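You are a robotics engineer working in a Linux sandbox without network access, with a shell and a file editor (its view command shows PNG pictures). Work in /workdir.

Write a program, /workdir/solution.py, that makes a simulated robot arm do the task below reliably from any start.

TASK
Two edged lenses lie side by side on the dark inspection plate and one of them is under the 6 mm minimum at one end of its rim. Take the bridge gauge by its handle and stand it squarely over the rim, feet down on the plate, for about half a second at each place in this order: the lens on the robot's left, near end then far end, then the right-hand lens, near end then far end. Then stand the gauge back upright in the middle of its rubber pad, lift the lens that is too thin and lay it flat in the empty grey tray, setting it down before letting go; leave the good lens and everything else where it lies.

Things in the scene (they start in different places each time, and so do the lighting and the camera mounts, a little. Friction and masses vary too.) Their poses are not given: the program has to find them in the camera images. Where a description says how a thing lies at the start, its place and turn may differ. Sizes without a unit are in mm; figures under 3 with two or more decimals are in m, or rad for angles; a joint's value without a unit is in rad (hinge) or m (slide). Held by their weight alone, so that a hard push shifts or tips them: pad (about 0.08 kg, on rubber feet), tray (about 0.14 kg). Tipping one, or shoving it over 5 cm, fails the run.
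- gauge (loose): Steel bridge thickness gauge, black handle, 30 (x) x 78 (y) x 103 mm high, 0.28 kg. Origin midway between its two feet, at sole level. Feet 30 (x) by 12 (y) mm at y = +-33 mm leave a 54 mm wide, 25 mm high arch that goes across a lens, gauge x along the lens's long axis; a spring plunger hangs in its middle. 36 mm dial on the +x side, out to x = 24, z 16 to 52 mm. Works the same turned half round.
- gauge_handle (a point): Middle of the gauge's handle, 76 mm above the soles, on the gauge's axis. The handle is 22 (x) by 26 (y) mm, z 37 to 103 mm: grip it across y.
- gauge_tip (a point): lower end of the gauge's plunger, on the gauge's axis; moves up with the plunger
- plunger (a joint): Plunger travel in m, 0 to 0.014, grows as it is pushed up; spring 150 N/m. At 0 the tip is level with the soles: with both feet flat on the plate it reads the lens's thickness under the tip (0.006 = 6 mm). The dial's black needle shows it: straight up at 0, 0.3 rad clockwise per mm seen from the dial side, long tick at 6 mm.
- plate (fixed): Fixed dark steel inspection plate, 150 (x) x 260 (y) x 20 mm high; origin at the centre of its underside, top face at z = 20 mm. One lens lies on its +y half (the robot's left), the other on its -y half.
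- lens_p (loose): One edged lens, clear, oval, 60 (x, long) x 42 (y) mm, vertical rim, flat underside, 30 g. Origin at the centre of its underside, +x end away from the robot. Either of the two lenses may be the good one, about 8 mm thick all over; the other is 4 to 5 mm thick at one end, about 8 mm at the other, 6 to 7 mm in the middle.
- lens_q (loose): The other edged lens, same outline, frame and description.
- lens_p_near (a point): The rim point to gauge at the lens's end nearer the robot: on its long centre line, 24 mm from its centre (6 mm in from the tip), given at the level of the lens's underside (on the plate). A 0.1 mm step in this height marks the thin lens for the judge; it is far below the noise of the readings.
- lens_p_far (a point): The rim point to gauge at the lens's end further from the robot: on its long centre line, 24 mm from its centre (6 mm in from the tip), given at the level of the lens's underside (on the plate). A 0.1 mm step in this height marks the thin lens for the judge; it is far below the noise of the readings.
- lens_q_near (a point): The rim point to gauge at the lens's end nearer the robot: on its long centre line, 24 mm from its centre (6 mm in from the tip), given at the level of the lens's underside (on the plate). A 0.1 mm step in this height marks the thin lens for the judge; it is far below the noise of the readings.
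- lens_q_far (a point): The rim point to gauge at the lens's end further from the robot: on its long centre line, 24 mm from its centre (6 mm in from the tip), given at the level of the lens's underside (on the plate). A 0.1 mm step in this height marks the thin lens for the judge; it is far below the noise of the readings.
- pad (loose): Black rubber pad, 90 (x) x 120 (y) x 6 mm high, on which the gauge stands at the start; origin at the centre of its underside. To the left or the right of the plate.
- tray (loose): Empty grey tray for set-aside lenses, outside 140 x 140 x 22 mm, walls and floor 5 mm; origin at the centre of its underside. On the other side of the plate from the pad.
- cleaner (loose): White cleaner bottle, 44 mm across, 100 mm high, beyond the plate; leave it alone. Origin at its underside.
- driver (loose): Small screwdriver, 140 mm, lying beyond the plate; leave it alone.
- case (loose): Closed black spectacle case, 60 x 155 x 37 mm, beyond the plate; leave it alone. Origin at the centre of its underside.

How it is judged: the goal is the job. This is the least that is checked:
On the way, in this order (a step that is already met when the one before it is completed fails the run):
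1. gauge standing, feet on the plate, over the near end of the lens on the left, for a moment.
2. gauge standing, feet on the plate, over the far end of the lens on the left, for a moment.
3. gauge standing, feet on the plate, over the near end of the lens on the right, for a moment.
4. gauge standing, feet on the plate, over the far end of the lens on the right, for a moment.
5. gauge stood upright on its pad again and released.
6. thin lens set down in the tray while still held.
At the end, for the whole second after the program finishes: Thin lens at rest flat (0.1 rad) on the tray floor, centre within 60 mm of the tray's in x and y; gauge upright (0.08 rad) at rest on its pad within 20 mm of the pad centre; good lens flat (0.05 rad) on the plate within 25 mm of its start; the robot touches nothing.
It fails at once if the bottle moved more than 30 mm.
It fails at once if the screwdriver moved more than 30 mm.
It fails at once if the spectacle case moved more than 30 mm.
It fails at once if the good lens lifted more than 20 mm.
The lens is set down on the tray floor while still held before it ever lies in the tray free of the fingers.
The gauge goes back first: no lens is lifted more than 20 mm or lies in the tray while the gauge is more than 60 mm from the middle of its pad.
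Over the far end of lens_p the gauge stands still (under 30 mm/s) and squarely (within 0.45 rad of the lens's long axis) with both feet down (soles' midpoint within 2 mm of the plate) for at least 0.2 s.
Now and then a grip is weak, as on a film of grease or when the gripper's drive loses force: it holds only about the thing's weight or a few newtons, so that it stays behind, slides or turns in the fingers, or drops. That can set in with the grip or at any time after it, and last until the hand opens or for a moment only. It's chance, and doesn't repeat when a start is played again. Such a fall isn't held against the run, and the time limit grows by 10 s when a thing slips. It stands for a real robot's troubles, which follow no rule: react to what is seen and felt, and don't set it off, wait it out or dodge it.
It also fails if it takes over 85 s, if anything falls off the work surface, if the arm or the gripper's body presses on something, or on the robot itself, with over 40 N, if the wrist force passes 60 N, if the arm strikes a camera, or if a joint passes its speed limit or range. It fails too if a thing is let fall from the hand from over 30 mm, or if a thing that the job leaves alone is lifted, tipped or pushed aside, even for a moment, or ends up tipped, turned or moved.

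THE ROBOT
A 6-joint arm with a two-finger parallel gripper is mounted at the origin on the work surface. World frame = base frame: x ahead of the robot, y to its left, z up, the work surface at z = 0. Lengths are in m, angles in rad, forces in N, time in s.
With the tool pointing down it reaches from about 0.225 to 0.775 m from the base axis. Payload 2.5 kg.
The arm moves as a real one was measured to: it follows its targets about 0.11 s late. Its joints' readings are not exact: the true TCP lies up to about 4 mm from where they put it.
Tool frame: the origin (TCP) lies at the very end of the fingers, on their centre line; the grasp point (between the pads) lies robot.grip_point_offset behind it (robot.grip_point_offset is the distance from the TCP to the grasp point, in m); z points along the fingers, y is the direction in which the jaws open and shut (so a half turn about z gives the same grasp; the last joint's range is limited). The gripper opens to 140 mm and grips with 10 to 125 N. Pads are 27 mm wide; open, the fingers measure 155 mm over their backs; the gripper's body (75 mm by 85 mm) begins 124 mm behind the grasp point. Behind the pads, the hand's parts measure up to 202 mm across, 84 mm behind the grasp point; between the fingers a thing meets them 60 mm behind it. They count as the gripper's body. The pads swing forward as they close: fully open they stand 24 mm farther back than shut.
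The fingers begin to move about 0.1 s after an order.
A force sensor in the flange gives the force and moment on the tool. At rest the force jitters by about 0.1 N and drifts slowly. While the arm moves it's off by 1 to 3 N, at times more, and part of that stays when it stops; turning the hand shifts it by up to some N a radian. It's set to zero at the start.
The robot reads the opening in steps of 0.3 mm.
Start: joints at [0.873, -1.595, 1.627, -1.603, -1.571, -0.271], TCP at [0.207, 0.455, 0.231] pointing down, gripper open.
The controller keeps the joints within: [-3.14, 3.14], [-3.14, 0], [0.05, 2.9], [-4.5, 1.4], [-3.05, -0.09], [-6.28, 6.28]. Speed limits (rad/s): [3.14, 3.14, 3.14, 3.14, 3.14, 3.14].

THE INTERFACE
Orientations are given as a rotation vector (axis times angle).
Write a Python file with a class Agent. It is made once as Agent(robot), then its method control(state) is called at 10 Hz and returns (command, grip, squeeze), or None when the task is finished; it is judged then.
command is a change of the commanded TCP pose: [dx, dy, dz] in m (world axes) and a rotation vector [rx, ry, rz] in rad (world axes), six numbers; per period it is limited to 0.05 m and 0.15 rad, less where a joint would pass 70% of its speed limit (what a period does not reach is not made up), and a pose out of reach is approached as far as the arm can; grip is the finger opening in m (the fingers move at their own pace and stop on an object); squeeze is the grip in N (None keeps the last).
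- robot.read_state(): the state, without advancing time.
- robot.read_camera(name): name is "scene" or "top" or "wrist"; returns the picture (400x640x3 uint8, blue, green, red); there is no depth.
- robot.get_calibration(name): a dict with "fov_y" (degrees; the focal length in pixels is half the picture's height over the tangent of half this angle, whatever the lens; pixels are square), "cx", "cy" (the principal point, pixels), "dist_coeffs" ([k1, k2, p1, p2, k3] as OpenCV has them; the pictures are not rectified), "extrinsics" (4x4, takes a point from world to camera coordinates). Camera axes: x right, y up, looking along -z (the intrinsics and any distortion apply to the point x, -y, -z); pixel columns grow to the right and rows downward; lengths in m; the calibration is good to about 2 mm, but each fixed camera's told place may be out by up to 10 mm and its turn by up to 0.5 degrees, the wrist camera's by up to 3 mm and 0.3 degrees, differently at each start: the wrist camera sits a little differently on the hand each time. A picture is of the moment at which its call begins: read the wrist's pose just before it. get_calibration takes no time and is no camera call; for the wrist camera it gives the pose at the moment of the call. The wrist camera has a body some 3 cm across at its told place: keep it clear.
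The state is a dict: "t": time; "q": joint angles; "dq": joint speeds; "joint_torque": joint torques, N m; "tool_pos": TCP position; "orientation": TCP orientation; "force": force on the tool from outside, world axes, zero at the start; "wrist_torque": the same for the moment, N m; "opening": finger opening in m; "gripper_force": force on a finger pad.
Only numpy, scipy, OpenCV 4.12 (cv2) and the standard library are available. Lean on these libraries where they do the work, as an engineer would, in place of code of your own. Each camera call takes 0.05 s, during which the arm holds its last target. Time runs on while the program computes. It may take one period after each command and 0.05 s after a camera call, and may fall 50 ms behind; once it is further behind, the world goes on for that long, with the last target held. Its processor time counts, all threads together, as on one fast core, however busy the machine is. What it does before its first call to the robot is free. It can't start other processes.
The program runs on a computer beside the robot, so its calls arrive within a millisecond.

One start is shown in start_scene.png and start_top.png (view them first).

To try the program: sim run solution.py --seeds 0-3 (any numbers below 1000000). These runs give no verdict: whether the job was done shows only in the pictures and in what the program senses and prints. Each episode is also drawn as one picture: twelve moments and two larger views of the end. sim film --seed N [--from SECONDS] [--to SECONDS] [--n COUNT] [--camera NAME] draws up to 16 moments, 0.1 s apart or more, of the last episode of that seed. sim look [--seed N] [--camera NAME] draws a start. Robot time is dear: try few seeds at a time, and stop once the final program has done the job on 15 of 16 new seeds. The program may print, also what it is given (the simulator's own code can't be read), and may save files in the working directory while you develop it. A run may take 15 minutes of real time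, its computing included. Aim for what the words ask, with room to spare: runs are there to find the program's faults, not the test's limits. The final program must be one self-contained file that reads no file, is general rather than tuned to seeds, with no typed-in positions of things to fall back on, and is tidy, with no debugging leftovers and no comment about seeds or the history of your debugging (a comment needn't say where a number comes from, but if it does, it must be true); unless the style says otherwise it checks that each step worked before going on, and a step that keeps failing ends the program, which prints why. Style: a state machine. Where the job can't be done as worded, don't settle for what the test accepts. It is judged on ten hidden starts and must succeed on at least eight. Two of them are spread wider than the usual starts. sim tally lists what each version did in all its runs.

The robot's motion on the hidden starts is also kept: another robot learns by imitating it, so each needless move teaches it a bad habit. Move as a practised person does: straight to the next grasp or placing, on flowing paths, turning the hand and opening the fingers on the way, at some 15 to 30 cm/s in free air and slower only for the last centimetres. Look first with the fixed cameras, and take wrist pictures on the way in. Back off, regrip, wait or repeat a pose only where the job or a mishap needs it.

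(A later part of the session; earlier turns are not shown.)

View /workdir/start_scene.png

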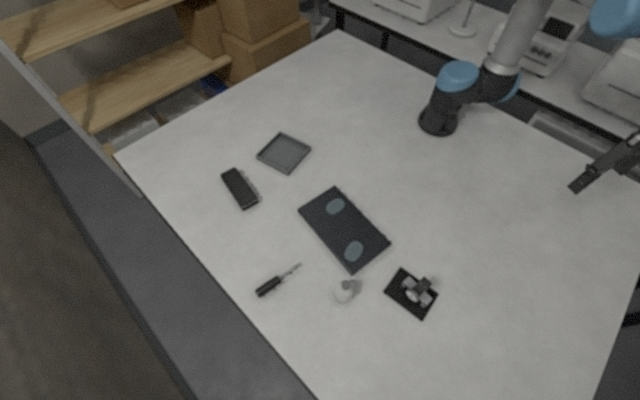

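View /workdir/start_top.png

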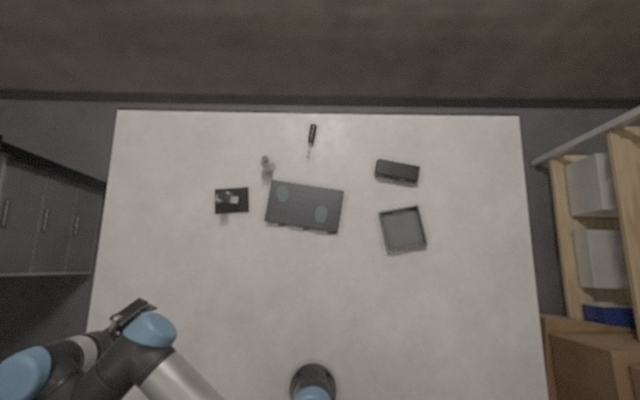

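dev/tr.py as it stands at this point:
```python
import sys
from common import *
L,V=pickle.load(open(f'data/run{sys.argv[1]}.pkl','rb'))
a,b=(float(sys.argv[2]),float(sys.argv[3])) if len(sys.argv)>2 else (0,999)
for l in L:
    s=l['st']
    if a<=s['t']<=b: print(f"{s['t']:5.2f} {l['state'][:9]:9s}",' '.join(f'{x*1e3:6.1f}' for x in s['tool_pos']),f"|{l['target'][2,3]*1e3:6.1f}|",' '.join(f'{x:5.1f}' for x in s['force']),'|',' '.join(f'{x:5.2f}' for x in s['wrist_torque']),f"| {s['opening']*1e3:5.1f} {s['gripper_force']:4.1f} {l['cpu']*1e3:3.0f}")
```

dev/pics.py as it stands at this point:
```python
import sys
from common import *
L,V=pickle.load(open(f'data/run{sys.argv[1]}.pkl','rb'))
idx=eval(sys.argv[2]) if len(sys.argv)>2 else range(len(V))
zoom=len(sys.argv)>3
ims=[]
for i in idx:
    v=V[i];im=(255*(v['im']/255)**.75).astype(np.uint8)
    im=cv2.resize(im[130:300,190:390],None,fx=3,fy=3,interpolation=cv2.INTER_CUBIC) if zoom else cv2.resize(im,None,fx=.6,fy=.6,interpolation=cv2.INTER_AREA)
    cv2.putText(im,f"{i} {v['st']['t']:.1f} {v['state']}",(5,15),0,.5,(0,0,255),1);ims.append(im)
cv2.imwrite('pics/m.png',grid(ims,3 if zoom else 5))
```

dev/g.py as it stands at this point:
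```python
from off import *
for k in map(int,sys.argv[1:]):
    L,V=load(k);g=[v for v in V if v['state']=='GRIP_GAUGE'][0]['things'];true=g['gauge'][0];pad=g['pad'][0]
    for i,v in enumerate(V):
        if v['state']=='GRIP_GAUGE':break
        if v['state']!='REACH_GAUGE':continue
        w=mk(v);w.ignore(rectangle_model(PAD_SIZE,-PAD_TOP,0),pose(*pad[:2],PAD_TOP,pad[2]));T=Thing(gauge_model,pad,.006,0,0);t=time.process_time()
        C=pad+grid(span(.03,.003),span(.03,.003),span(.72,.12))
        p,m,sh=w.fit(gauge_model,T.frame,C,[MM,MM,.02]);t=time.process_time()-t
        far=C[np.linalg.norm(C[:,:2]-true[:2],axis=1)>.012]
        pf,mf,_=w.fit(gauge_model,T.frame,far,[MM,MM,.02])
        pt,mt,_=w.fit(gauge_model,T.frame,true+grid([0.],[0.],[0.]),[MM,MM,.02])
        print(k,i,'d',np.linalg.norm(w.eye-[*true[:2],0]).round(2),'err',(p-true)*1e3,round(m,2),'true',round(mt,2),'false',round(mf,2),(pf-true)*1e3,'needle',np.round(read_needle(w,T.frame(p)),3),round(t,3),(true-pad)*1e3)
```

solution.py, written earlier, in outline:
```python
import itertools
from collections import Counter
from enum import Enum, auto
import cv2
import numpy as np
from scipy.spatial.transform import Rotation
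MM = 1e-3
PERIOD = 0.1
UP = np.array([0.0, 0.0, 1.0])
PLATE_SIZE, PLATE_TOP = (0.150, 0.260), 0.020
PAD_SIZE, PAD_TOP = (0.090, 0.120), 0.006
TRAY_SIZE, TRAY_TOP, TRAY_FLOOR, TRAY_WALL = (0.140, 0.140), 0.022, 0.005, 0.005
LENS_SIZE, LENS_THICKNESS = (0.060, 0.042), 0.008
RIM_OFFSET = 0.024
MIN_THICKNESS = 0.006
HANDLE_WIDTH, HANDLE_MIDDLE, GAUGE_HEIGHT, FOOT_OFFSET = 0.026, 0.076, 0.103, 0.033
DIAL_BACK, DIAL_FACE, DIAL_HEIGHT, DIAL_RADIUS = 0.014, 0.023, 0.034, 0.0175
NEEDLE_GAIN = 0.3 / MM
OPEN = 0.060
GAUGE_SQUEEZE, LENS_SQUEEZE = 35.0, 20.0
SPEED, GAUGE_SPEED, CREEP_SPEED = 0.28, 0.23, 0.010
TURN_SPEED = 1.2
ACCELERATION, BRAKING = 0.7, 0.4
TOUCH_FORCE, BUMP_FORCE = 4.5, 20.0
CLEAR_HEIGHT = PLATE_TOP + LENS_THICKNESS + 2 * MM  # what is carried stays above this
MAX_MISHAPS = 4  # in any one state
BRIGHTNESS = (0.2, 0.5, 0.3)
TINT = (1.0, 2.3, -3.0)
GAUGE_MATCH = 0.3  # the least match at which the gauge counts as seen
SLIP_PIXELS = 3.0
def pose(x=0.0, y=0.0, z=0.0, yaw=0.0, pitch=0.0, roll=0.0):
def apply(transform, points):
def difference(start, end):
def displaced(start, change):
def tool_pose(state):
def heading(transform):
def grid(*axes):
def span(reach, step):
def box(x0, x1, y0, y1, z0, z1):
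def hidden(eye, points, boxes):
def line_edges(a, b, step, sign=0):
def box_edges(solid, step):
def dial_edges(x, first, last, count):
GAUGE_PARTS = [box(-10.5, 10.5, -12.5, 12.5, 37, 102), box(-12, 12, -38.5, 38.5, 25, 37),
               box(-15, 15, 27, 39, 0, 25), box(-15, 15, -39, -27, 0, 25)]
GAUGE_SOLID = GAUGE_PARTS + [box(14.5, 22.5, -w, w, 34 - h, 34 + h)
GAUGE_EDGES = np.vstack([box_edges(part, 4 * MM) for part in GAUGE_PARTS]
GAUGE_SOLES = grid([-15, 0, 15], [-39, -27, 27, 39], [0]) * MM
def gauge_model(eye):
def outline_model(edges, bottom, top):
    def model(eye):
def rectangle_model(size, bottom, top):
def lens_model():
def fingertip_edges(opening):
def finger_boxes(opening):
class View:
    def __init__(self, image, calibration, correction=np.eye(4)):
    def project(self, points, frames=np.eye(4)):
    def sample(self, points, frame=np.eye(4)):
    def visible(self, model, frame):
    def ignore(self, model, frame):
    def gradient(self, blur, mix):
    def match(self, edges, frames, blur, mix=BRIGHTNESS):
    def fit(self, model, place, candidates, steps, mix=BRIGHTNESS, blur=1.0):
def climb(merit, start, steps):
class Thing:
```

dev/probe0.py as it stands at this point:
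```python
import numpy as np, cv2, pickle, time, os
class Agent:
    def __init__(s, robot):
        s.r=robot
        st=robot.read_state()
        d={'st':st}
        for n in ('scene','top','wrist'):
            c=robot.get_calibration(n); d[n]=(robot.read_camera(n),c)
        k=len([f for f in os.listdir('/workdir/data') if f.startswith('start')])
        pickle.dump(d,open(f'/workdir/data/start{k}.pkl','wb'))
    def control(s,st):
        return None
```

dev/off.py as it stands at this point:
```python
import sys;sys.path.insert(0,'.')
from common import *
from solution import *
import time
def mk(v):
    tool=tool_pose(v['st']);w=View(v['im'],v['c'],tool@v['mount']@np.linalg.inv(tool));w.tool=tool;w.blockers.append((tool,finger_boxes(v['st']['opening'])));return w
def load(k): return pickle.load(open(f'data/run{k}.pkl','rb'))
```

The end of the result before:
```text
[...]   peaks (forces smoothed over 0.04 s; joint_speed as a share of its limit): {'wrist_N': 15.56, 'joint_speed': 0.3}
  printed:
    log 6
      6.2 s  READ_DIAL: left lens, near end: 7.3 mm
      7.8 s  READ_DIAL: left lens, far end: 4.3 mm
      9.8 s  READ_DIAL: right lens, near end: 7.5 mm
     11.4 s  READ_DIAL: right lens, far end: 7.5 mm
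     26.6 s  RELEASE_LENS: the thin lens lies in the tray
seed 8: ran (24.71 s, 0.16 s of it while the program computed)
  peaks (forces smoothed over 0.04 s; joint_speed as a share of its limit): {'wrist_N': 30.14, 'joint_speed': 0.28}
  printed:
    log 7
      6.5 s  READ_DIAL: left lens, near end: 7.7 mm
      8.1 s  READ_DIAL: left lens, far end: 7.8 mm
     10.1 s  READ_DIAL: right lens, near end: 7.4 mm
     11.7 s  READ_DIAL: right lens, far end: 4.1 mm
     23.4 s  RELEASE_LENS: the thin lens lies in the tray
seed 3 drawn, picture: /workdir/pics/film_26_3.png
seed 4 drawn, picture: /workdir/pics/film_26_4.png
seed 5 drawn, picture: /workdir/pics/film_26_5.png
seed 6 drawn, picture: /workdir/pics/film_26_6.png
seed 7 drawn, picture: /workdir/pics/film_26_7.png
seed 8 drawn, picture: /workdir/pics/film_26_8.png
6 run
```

```bash
cd /workdir; python3 dev/tr.py 3 4.0 10.6; python3 dev/pics.py 3 "range(3,len(V))"
```

View /workdir/pics/m.png

```text
 4.02 REACH_GAU  530.4 -241.4   69.8 |  61.0|   0.9  -2.0  -1.3 | -0.19 -0.56 -0.00 |  60.0  0.0   1
 4.12 GRIP_GAUG  530.3 -241.5   63.9 |  61.0|  -0.2  -2.1  -0.7 | -0.20 -0.55 -0.01 |  60.0  0.0   0
 4.22 GRIP_GAUG  530.2 -241.6   61.5 |  61.0|   0.4  -1.6  -0.8 | -0.20 -0.55 -0.00 |  60.0  0.0   0
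 4.32 GRIP_GAUG  530.3 -241.6   61.1 |  61.0|  -0.0  -1.8  -0.6 | -0.18 -0.52 -0.00 |  37.6  0.0   0
 4.42 GRIP_GAUG  530.3 -241.8   61.2 |  61.0|  -1.1  -2.8   1.2 | -0.36 -0.22  0.09 |  25.1 35.5   0
 4.52 STAND_GAU  530.3 -241.8   61.2 |  64.7|  -1.3  -2.6   1.0 | -0.37 -0.21  0.09 |  25.1 35.5  21
 4.67 STAND_GAU  530.2 -241.7   61.7 |  74.9|  -0.8  -2.4  -1.9 | -0.53 -0.50  0.09 |  25.8  8.9   0
 4.77 STAND_GAU  530.1 -241.7   65.8 |  86.4|  -1.5  -2.3  -2.8 | -0.53 -0.48  0.10 |  25.8  6.2   0
 4.87 SET_DOWN_  530.2 -241.6   74.9 |  80.7|  -0.5  -1.6  -2.2 | -0.51 -0.48  0.09 |  25.8  5.0  25
 5.02 SET_DOWN_  530.6 -241.7   84.5 |  80.7|  -0.8  -2.9  -0.2 | -0.52 -0.32  0.10 |  25.8  5.8   0
 5.12 SET_DOWN_  530.2 -241.6   81.6 |  80.7|   0.3  -3.4  -0.8 | -0.60 -0.39  0.12 |  25.8  6.6   0
 5.22 FIND_GAUG  530.2 -241.6   80.7 |  80.7|  -0.5  -2.9  -0.9 | -0.58 -0.35  0.12 |  25.8  6.7  40
 5.37 FIND_GAUG  530.2 -241.6   80.6 |  80.7|  -0.2  -2.6  -0.5 | -0.57 -0.34  0.14 |  25.8  6.7   0
 5.47 FIND_GAUG  530.2 -241.4   80.5 |  80.7|   0.2  -1.4  -1.3 | -0.19 -0.53 -0.00 |  48.1  0.0   0
 5.57 FIND_GAUG  530.2 -241.4   80.5 |  80.7|   0.3  -1.5  -1.3 | -0.19 -0.53 -0.00 |  73.2  0.0   0
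 5.67 FIND_GAUG  530.2 -241.4   80.5 |  80.7|   0.2  -1.7  -0.9 | -0.19 -0.53 -0.01 |  80.0  0.0   0
 5.77 FIND_GAUG  530.2 -241.4   80.5 |  80.7|   0.2  -1.3  -1.1 | -0.19 -0.54 -0.00 |  80.0  0.0   0
 5.87 REACH_GAU  530.2 -241.4   80.5 |  77.3|   0.6  -1.5  -1.3 | -0.19 -0.54 -0.01 |  80.0  0.0 325
 6.30 REACH_GAU  530.3 -241.5   79.9 |  68.8|   0.5  -1.9  -0.4 | -0.19 -0.54 -0.00 |  80.0  0.0   0
 6.40 REACH_GAU  530.4 -241.6   76.1 |  63.0|   0.5  -1.0  -0.8 | -0.20 -0.51 -0.01 |  60.7  0.0   0
 6.50 REACH_GAU  530.4 -241.6   69.2 |  61.0|  -0.2  -1.4  -0.6 | -0.20 -0.54  0.01 |  60.0  0.0   0
 6.60 GRIP_GAUG  530.4 -241.7   63.7 |  61.0|   0.2  -1.3   0.1 | -0.19 -0.57 -0.00 |  60.0  0.0   0
 6.70 GRIP_GAUG  530.4 -241.7   61.4 |  61.0|  -0.2  -1.3  -0.2 | -0.20 -0.55 -0.00 |  60.0  0.0   0
 6.80 GRIP_GAUG  530.5 -241.8   60.9 |  61.0|  -0.2  -1.9  -0.2 | -0.20 -0.54 -0.01 |  37.6  0.0   1
 6.90 GRIP_GAUG  530.5 -241.9   61.0 |  61.0|  -0.6  -2.5   1.3 | -0.29 -0.23  0.07 |  25.1 35.3   0
 7.00 STAND_GAU  530.5 -241.9   61.0 |  64.5|  -0.4  -2.3   1.6 | -0.27 -0.24  0.07 |  25.1 35.3  14
 7.15 STAND_GAU  530.4 -241.8   61.5 |  74.8|   0.4  -1.3  -4.4 | -0.26 -0.80 -0.02 |  25.1 34.9   0
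 7.25 STAND_GAU  530.2 -241.6   65.4 |  86.3|   0.5  -1.9  -4.9 | -0.30 -0.83 -0.00 |  25.1 34.9   0
 7.35 STAND_GAU  530.4 -241.6   74.6 |  91.9|  -0.5  -1.8  -4.5 | -0.29 -0.81 -0.01 |  25.1 34.9  19
 7.50 STAND_GAU  530.2 -240.0   86.2 |  95.1|   1.0  -3.2  -4.3 | -0.47 -0.81  0.05 |  25.1 34.9   0
 7.60 STAND_GAU  528.7 -231.7   91.0 |  96.7|   0.1  -3.7  -3.0 | -0.51 -0.82  0.06 |  25.1 34.9   0
 7.70 STAND_GAU  526.2 -215.9   94.3 |  97.0|   0.0  -3.7  -3.6 | -0.44 -0.80  0.04 |  25.1 34.9  17
 7.85 STAND_GAU  522.3 -192.2   96.3 |  97.0|  -0.2  -5.2  -3.1 | -0.59 -0.83  0.07 |  25.1 34.9   0
 7.95 STAND_GAU  519.0 -172.4   96.6 |  97.0|  -0.3  -1.9  -2.8 | -0.32 -0.82  0.01 |  25.1 34.9   0
 8.05 STAND_GAU  515.3 -150.3   96.7 |  97.0|   0.5  -2.7  -3.5 | -0.27 -0.81  0.00 |  25.1 34.9  38
 8.20 STAND_GAU  511.0 -124.9   96.8 |  97.0|  -0.7  -4.5  -4.2 | -0.55 -0.85  0.08 |  25.1 34.9   0
 8.30 STAND_GAU  507.7 -105.1   96.7 |  97.0|  -0.9  -2.1  -2.0 | -0.29 -0.82  0.00 |  25.1 34.9   0
 8.40 SET_DOWN_  504.0  -83.0   96.7 |  96.9|  -0.4  -4.1  -2.9 | -0.23 -0.81 -0.01 |  25.1 34.9  16
 8.55 SET_DOWN_  500.7  -64.1   96.9 |  96.9|  -0.3   0.8  -4.5 |  0.28 -0.72 -0.12 |  25.1 34.8   0
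 8.65 SET_DOWN_  501.7  -69.7   96.7 |  96.9|   0.6  -2.1  -3.5 | -0.39 -0.85  0.04 |  25.1 34.8   0
 8.75 SET_DOWN_  501.9  -71.4   96.6 |  96.9|  -0.1  -1.1  -3.8 | -0.23 -0.80  0.00 |  25.1 34.8  42
 8.90 SET_DOWN_  501.9  -70.9   96.6 |  96.9|  -0.1  -1.6  -4.0 | -0.27 -0.81  0.02 |  25.1 34.8   0
 9.00 SET_DOWN_  501.4  -67.1   96.5 |  96.9|   1.2  -3.0  -4.0 | -0.35 -0.84  0.04 |  25.1 34.8   0
 9.10 SET_DOWN_  500.3  -58.5   96.5 |  96.9|   1.1  -2.0  -3.8 | -0.29 -0.83  0.01 |  25.1 34.8   0
 9.20 SET_DOWN_  498.9  -47.6   96.5 |  96.7|  -0.2  -2.0  -3.8 | -0.22 -0.79 -0.01 |  25.1 34.8   0
 9.30 SET_DOWN_  497.5  -36.2   96.5 |  92.8|  -0.4  -1.9  -2.9 | -0.19 -0.77 -0.00 |  25.1 34.8   0
 9.40 SET_DOWN_  496.2  -25.8   95.7 |  86.5|  -0.2  -1.7  -3.0 | -0.09 -0.74 -0.03 |  25.1 34.8   0
 9.50 SET_DOWN_  495.4  -19.5   92.1 |  83.6|   0.6  -1.8  -2.0 | -0.04 -0.75 -0.05 |  25.1 34.8   0
 9.60 SET_DOWN_  495.1  -17.9   86.9 |  82.6|  -0.4  -1.7  -3.5 | -0.17 -0.79 -0.02 |  25.1 34.8   0
 9.70 SET_DOWN_  495.0  -17.8   83.8 |  81.6|  -0.5  -1.8  -3.6 | -0.21 -0.79 -0.01 |  25.1 34.8   0
 9.80 SET_DOWN_  495.0  -17.8   82.4 |  80.6|  -0.0  -1.7  -3.1 | -0.19 -0.75 -0.01 |  25.1 34.8   0
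 9.90 SET_DOWN_  495.1  -17.8   81.3 |  79.6|  -0.1  -1.8  -2.7 | -0.18 -0.72 -0.01 |  25.1 34.8   0
10.00 SET_DOWN_  495.1  -17.8   80.3 |  78.6|  -0.1  -1.6  -2.9 | -0.18 -0.70 -0.01 |  25.1 34.8   0
10.10 SET_DOWN_  495.1  -17.8   79.4 |  77.6|   0.5  -1.1  -2.8 | -0.18 -0.69 -0.00 |  25.1 34.9   0
10.20 SET_DOWN_  495.1  -17.8   78.4 |  76.6|  -0.2  -1.8  -2.3 | -0.18 -0.67 -0.00 |  25.1 34.9   0
10.30 SET_DOWN_  495.1  -17.8   77.4 |  75.6|  -0.3  -2.3  -2.3 | -0.19 -0.65 -0.01 |  25.1 34.9   0
10.40 FIND_GAUG  495.1  -17.8   76.4 |  76.4|  -0.4  -1.6  -2.9 | -0.18 -0.64 -0.01 |  25.1 34.9   0
10.50 FIND_GAUG  495.0  -17.8   75.7 |  76.4|  -0.6  -1.7  -2.2 | -0.21 -0.67 -0.00 |  25.1 34.9   0
10.60 FIND_GAUG  495.2  -17.8   76.1 |  76.4|  -0.5  -1.3  -0.8 | -0.14 -0.52 -0.01 |  47.5  0.0   0
```

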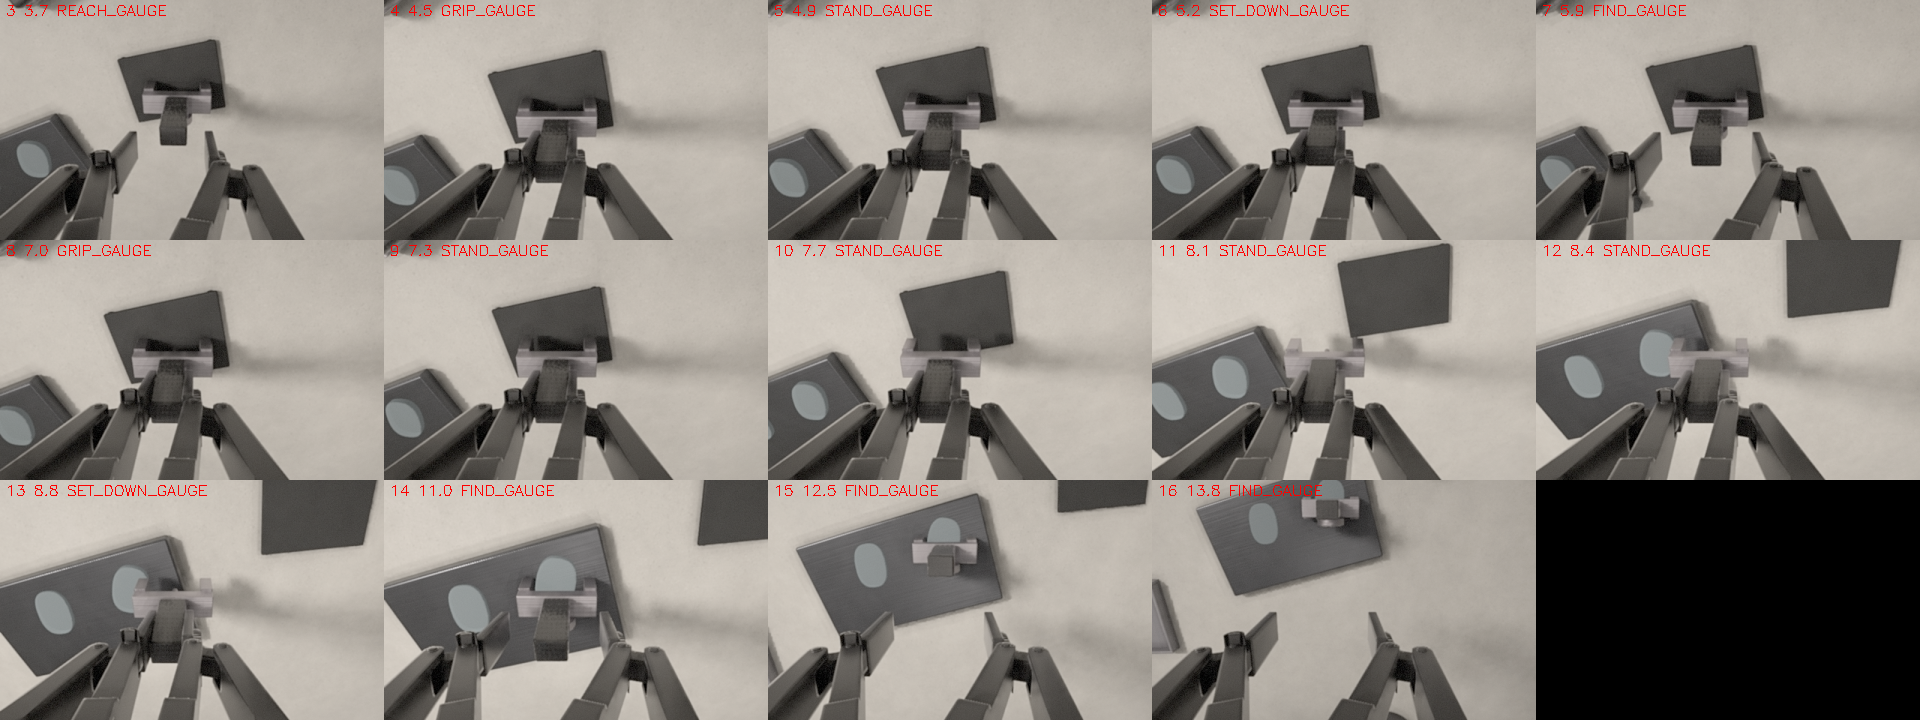

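```bash
cd /workdir; python3 dev/tr.py 5 4.4 8.5; cat > dev/g.py <<'E'
from off import *
ims=[]
for k in range(16):
    d=pickle.load(open(f'data/start{k}.pkl','rb'))
    for n in('top','scene'):
        v=View(*d[n]);pad=find_layout(v)[1][1];u,w=v.project(np.array([[*pad[:2],.04]]));u,w=int(u[0]),int(w[0])
        im=cv2.resize(v.image[w-30:w+30,u-30:u+30],None,fx=4,fy=4,interpolation=cv2.INTER_CUBIC);im=(255*(im/255)**.7).astype(np.uint8)
        cv2.putText(im,str(k),(3,15),0,.5,(0,0,255));ims.append(im)
cv2.imwrite('pics/m.png',grid2(ims,8))
E
sed -i 's/^from solution import \*/grid2=grid\nfrom solution import */' dev/off.py; python3 dev/g.py
```

View /workdir/pics/m.png

```text
 4.42 GRIP_GAUG  553.0 -343.2   63.9 |  61.0|   4.5  -0.6   0.1 |  0.00 -0.79 -0.09 |  60.0  0.0   0
 4.52 GRIP_GAUG  553.1 -343.3   61.5 |  61.0|   3.9  -0.5   0.1 |  0.02 -0.78 -0.11 |  60.0  0.0   0
 4.62 GRIP_GAUG  553.2 -343.4   61.1 |  61.0|   4.2  -0.7   0.3 |  0.00 -0.78 -0.09 |  37.6  0.0   0
 4.72 GRIP_GAUG  553.2 -343.5   61.2 |  61.0|   4.1  -1.6   2.1 | -0.06 -0.58 -0.04 |  25.1 35.6   0
 4.82 STAND_GAU  553.2 -343.5   61.2 |  64.6|   4.0  -1.2   1.6 | -0.03 -0.61 -0.05 |  25.1 35.6  14
 4.97 STAND_GAU  553.1 -343.4   61.6 |  74.5|   3.7  -0.3  -3.6 |  0.05 -1.09 -0.11 |  25.1 35.1   0
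 5.07 STAND_GAU  552.9 -343.2   65.3 |  86.1|   3.8   0.1  -4.6 |  0.02 -1.16 -0.11 |  25.1 35.1   0
 5.17 STAND_GAU  553.0 -343.2   74.3 |  91.9|   4.4  -1.1  -3.7 | -0.03 -1.11 -0.09 |  25.1 35.1  17
 5.32 STAND_GAU  553.4 -341.7   86.0 |  95.1|   4.2  -1.9  -4.5 | -0.24 -1.15 -0.03 |  25.1 36.6   0
 5.42 STAND_GAU  554.4 -334.0   90.8 |  96.7|   4.5  -2.2  -4.1 | -0.28 -1.10 -0.02 |  25.1 36.6   1
 5.52 SET_DOWN_  556.6 -318.7   94.2 |  95.5|   3.2  -2.0  -3.6 | -0.21 -1.05 -0.01 |  25.1 36.6  24
 5.67 SET_DOWN_  559.2 -301.5   96.1 |  95.5|   3.7   0.9  -3.9 |  0.39 -1.14 -0.19 |  25.1 36.6   0
 5.77 SET_DOWN_  558.2 -306.6   95.3 |  95.5|   3.6  -1.7  -3.7 | -0.21 -1.07 -0.04 |  25.1 36.6   0
 5.87 SET_DOWN_  557.9 -308.1   95.0 |  95.5|   3.6  -1.2  -3.4 | -0.04 -1.06 -0.07 |  25.1 36.6  49
 6.02 SET_DOWN_  557.9 -308.8   95.0 |  95.5|   3.6   0.1  -3.8 |  0.09 -1.09 -0.13 |  25.1 36.6   0
 6.12 SET_DOWN_  557.8 -312.1   95.0 |  94.6|   3.9   0.4  -4.6 |  0.12 -1.13 -0.14 |  25.1 36.6   1
 6.22 SET_DOWN_  557.5 -319.4   94.9 |  89.1|   3.3  -0.3  -3.6 |  0.04 -1.11 -0.11 |  25.1 36.6   0
 6.32 SET_DOWN_  557.2 -327.9   93.3 |  80.7|   2.8  -1.0  -3.4 | -0.16 -1.04 -0.06 |  25.1 36.6   0
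 6.42 SET_DOWN_  556.9 -331.9   88.0 |  75.2|   3.6  -0.4  -3.3 | -0.06 -1.02 -0.09 |  25.1 36.6   0
 6.52 SET_DOWN_  556.8 -332.6   80.7 |  72.7|   4.5  -0.7  -4.1 |  0.01 -1.11 -0.12 |  25.1 36.6   0
 6.62 SET_DOWN_  556.7 -332.6   75.3 |  71.7|   3.8  -0.9  -5.0 | -0.04 -1.13 -0.08 |  25.1 36.6   0
 6.72 SET_DOWN_  556.8 -332.6   72.5 |  70.7|   3.9  -1.8  -3.5 | -0.04 -1.12 -0.09 |  25.1 36.6   0
 6.82 SET_DOWN_  556.8 -332.7   71.2 |  69.7|   4.1  -1.2  -3.2 | -0.02 -1.10 -0.08 |  25.1 36.6   0
 6.92 SET_DOWN_  556.8 -332.7   70.2 |  68.7|   3.8  -1.1  -4.0 | -0.03 -1.09 -0.07 |  25.1 36.6   0
 7.02 SET_DOWN_  556.8 -332.7   69.2 |  67.7|   3.8  -0.9  -4.1 | -0.04 -1.10 -0.08 |  25.1 36.6   0
 7.12 SET_DOWN_  556.8 -332.7   68.2 |  66.7|   3.3  -1.3  -3.9 | -0.04 -1.08 -0.07 |  25.1 36.6   0
 7.22 SET_DOWN_  556.8 -332.7   67.2 |  65.7|   3.4  -1.6  -3.8 | -0.05 -1.08 -0.06 |  25.1 36.6   0
 7.32 SET_DOWN_  556.8 -332.7   66.2 |  64.7|   3.2  -1.1  -3.6 | -0.06 -1.07 -0.04 |  25.1 36.6   0
 7.42 FIND_GAUG  556.8 -332.7   65.2 |  65.2|   3.0  -1.2  -3.8 | -0.05 -1.08 -0.06 |  25.1 36.6   0
 7.52 FIND_GAUG  556.8 -332.6   64.5 |  65.2|   3.5  -0.8  -4.2 | -0.02 -1.09 -0.08 |  25.1 36.6   0
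 7.62 FIND_GAUG  556.9 -332.8   64.9 |  65.2|   3.3  -1.5  -0.8 | -0.06 -0.79 -0.06 |  47.5  0.0   0
 7.72 FIND_GAUG  556.9 -332.8   65.1 |  65.2|   3.2  -0.9  -1.1 | -0.05 -0.77 -0.07 |  72.5  0.0   0
 7.82 FIND_GAUG  556.9 -332.8   65.1 |  65.2|   3.4  -1.0  -1.0 | -0.05 -0.78 -0.06 |  80.0  0.0   0
 7.92 FIND_GAUG  556.9 -332.8   65.1 |  65.2|   3.6  -1.0  -1.1 | -0.06 -0.78 -0.06 |  80.0  0.0   0
 8.02 REACH_GAU  556.9 -332.8   65.1 |  62.7|   3.4  -0.9  -0.8 | -0.05 -0.78 -0.06 |  80.0  0.0 319
 8.45 REACH_GAU  557.1 -332.9   64.6 |  61.0|   3.7  -0.7  -0.5 | -0.04 -0.77 -0.08 |  80.0  0.0   0
```

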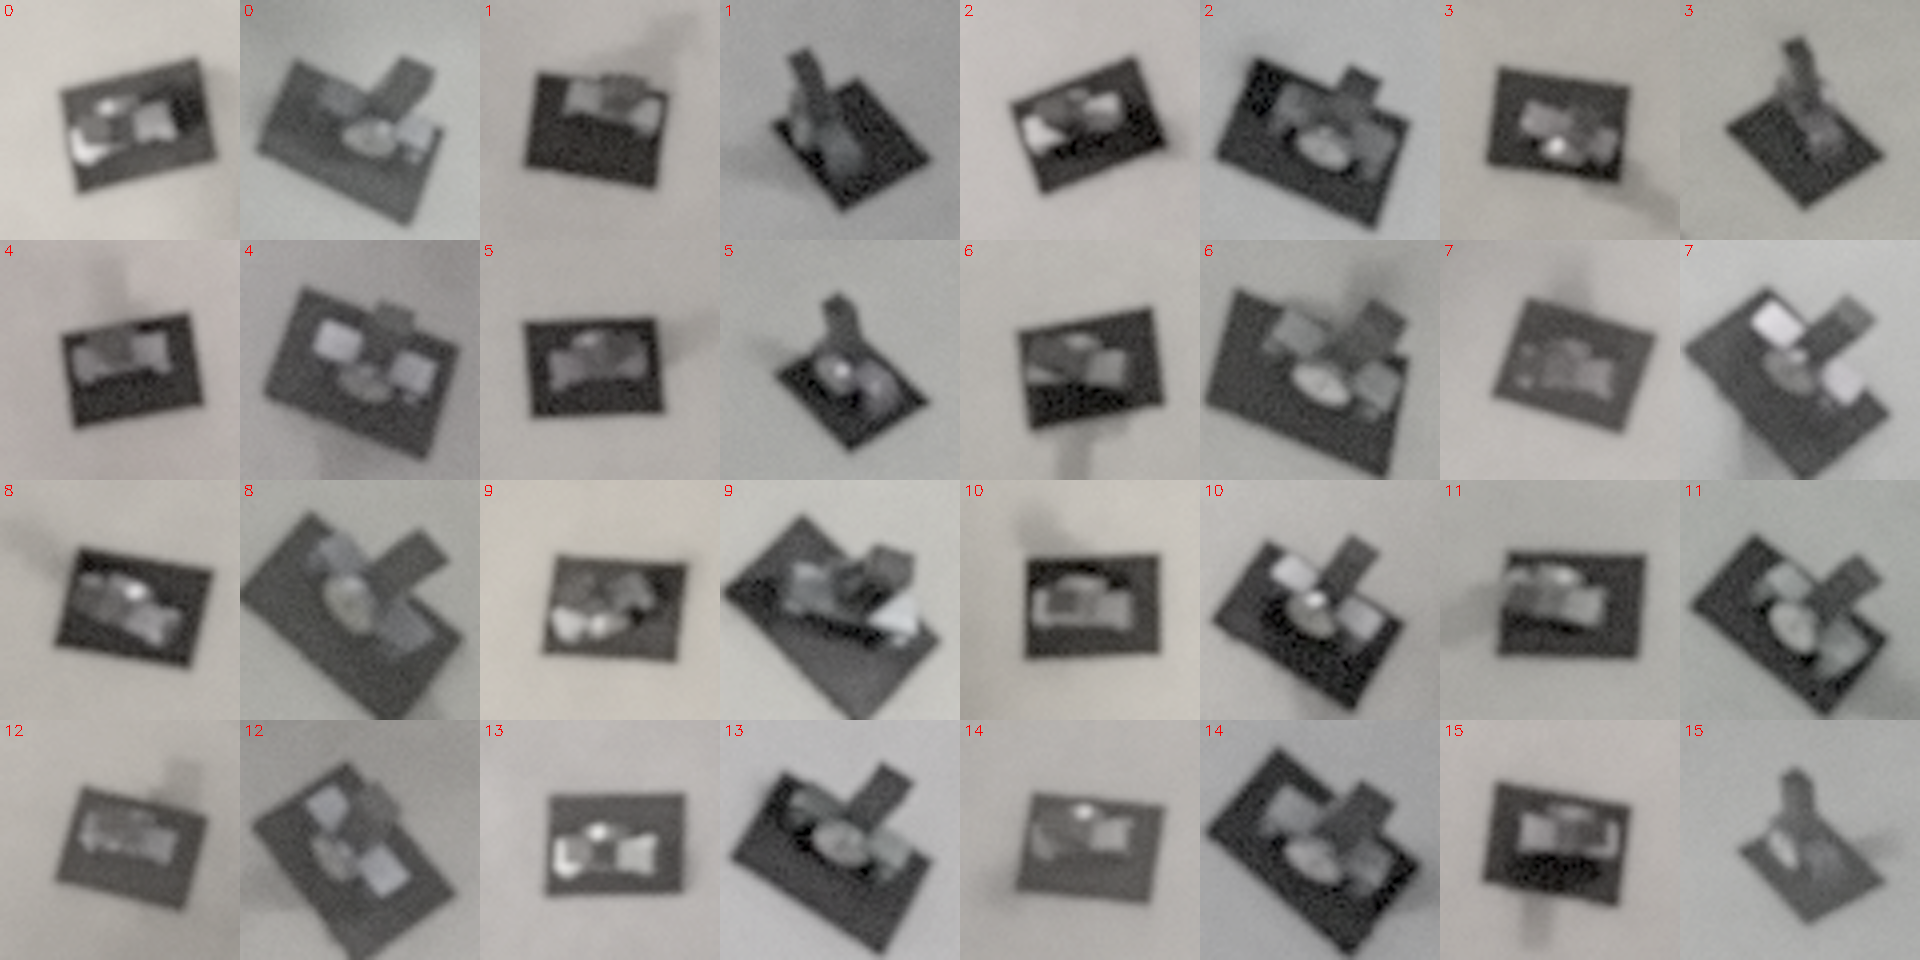

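```bash
cd /workdir; cat > dev/g.py <<'E'
from off import *
import glob
PM=rectangle_model(PAD_SIZE,-PAD_TOP,0)
ims=[]
for k in range(16):
    d=pickle.load(open(f'data/start{k}.pkl','rb'));vs=[]
    top=View(*d['top']);pad0=find_layout(top)[1][1];t=time.process_time()
    for n in('top','scene'):
        v=View(*d[n]);pad=Thing(PM,pad0,PAD_TOP,.036,.12);ok=pad.refine(v)
        e=PM(apply(np.linalg.inv(pad.frame()),v.eye));o=np.stack(v.project(e[:,:3],pad.frame()),1).round().astype(np.int32)
        cv2.polylines(v.weight,[o],True,0.,3);v.gradients.clear()
        vs.append((v,pad.frame(),ok))
    res=[]
    for flip in(0,np.pi):
        C=grid(span(.024,.003),span(.024,.003),flip+span(.6,.15))
        P=lambda p:pose(p[...,0],p[...,1],0,p[...,2])
        def merit(p,E,b): return sum(v.match(e,F@P(p),b) for (v,F,_),e in zip(vs,E))
        vis=lambda p:[v.visible(gauge_model,F@P(p))[0] for v,F,_ in vs]
        r=merit(C,[e[::3] for e in vis(C[len(C)//2])],.8);best=[]
        for i in np.argsort(-r)[:3]:
            E=vis(C[i]);best.append(climb(lambda p:merit(p,E,.8),C[i],np.array([MM,MM,.04])))
        p,m=max(best,key=lambda b:b[1])
        # dial brightness test
        out=[]
        for v,F,_ in vs:
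            pts=grid([.016,.019,.022],span(.009,.003),[.048]) if v is vs[0][0] else grid([.023],span(.009,.003),.034+span(.009,.003))
            out.append((v.sample(pts[None],F@P(p)).mean()-v.sample((pts*[-1,1,1])[None],F@P(p)).mean()).round())
        res.append((p,round(m,3),[v.match(e,(F@P(p))[None],.8)[0].round(2) for (v,F,_),e in zip(vs,vis(p))],out))
    print(k,[o for _,_,o in vs],round(res[0][1]-res[1][1],3),*[(r[0].round(3),r[1],np.array(r[2]),np.array(r[3])) for r in res],round(time.process_time()-t,2))
E
python3 dev/g.py | sed 's/array//g'
```

```text
0 [True, True] 0.074 (([-0.007,  0.002,  0.04 ]), 0.705, ([0.36, 0.34], dtype=float32), ([72., 24.], dtype=float32)) (([-0.009,  0.001,  3.237]), 0.631, ([0.36, 0.27], dtype=float32), ([-60., -14.], dtype=float32)) 0.3
1 [True, True] 0.04 (([ 0.015, -0.005, -0.09 ]), 0.697, ([0.35, 0.35], dtype=float32), ([29., 53.], dtype=float32)) (([ 0.015, -0.005,  3.052]), 0.657, ([0.32, 0.34], dtype=float32), ([-29., -52.], dtype=float32)) 0.26
2 [True, True] 0.05 (([-0.   ,  0.005, -0.06 ]), 0.714, ([0.33, 0.39], dtype=float32), ([45., 64.], dtype=float32)) (([-0.002,  0.005,  3.107]), 0.664, ([0.34, 0.33], dtype=float32), ([-49., -65.], dtype=float32)) 0.26
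3 [True, True] -0.009 (([-0.007, -0.002, -0.195]), 0.67, ([0.37, 0.29], dtype=float32), ([-77., -84.], dtype=float32)) (([-0.008, -0.002,  2.917]), 0.679, ([0.39, 0.29], dtype=float32), ([79., 87.], dtype=float32)) 0.26
4 [True, True] 0.085 (([ 0.004,  0.002, -0.01 ]), 0.78, ([0.39, 0.39], dtype=float32), ([20., 29.], dtype=float32)) (([0.003, 0.002, 3.132]), 0.695, ([0.35, 0.34], dtype=float32), ([-22., -29.], dtype=float32)) 0.26
5 [True, True] 0.1 (([-0.004,  0.005,  0.085]), 0.744, ([0.41, 0.34], dtype=float32), ([42., 11.], dtype=float32)) (([-0.004,  0.004,  3.212]), 0.644, ([0.38, 0.26], dtype=float32), ([-42.,  -9.], dtype=float32)) 0.26
6 [True, True] 0.061 (([-0.004,  0.002, -0.24 ]), 0.747, ([0.37, 0.38], dtype=float32), ([62., 73.], dtype=float32)) (([-0.003,  0.002,  2.912]), 0.686, ([0.35, 0.34], dtype=float32), ([-61., -73.], dtype=float32)) 0.28
7 [True, True] 0.018 (([-0.006, -0.006,  0.15 ]), 0.684, ([0.27, 0.42], dtype=float32), ([21., 28.], dtype=float32)) (([-0.008, -0.006,  3.327]), 0.666, ([0.32, 0.36], dtype=float32), ([-20., -25.], dtype=float32)) 0.25
8 [True, True] 0.083 (([-0.005, -0.002, -0.275]), 0.737, ([0.39, 0.35], dtype=float32), ([100.,  41.], dtype=float32)) (([-0.005, -0.002,  2.852]), 0.654, ([0.38, 0.27], dtype=float32), ([-101.,  -41.], dtype=float32)) 0.26
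9 [True, True] -0.036 (([-0.001,  0.001,  0.53 ]), 0.697, ([0.35, 0.35], dtype=float32), ([-73., -44.], dtype=float32)) (([-0.001,  0.001,  3.672]), 0.733, ([0.4 , 0.33], dtype=float32), ([74., 47.], dtype=float32)) 0.24
10 [True, True] 0.065 (([-0.004,  0.001, -0.075]), 0.837, ([0.44, 0.39], dtype=float32), ([58., 50.], dtype=float32)) (([-0.006,  0.001,  3.047]), 0.772, ([0.44, 0.32], dtype=float32), ([-63., -53.], dtype=float32)) 0.25
11 [True, True] 0.074 (([ 0.005,  0.008, -0.22 ]), 0.815, ([0.39, 0.43], dtype=float32), ([85., 80.], dtype=float32)) (([0.004, 0.008, 2.912]), 0.741, ([0.39, 0.37], dtype=float32), ([-89., -81.], dtype=float32)) 0.24
12 [True, True] 0.061 (([ 0.004, -0.002,  0.015]), 0.806, ([0.39, 0.42], dtype=float32), ([16., 34.], dtype=float32)) (([ 0.003, -0.002,  3.167]), 0.745, ([0.36, 0.38], dtype=float32), ([-18., -34.], dtype=float32)) 0.27
13 [True, True] 0.049 (([-0.014, -0.002,  0.025]), 0.773, ([0.43, 0.34], dtype=float32), ([102.,  36.], dtype=float32)) (([-0.014, -0.002,  3.152]), 0.724, ([0.45, 0.28], dtype=float32), ([-102.,  -39.], dtype=float32)) 0.26
14 [True, True] 0.057 (([ 0.003, -0.001,  0.145]), 0.781, ([0.34, 0.44], dtype=float32), ([65., 59.], dtype=float32)) (([ 0.003, -0.001,  3.307]), 0.724, ([0.33, 0.39], dtype=float32), ([-65., -59.], dtype=float32)) 0.24
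15 [True, True] 0.073 (([ 0.003, -0.   ,  0.055]), 0.767, ([0.44, 0.32], dtype=float32), ([80., 62.], dtype=float32)) (([ 0.002, -0.   ,  3.172]), 0.694, ([0.43, 0.26], dtype=float32), ([-80., -59.], dtype=float32)) 0.27
```

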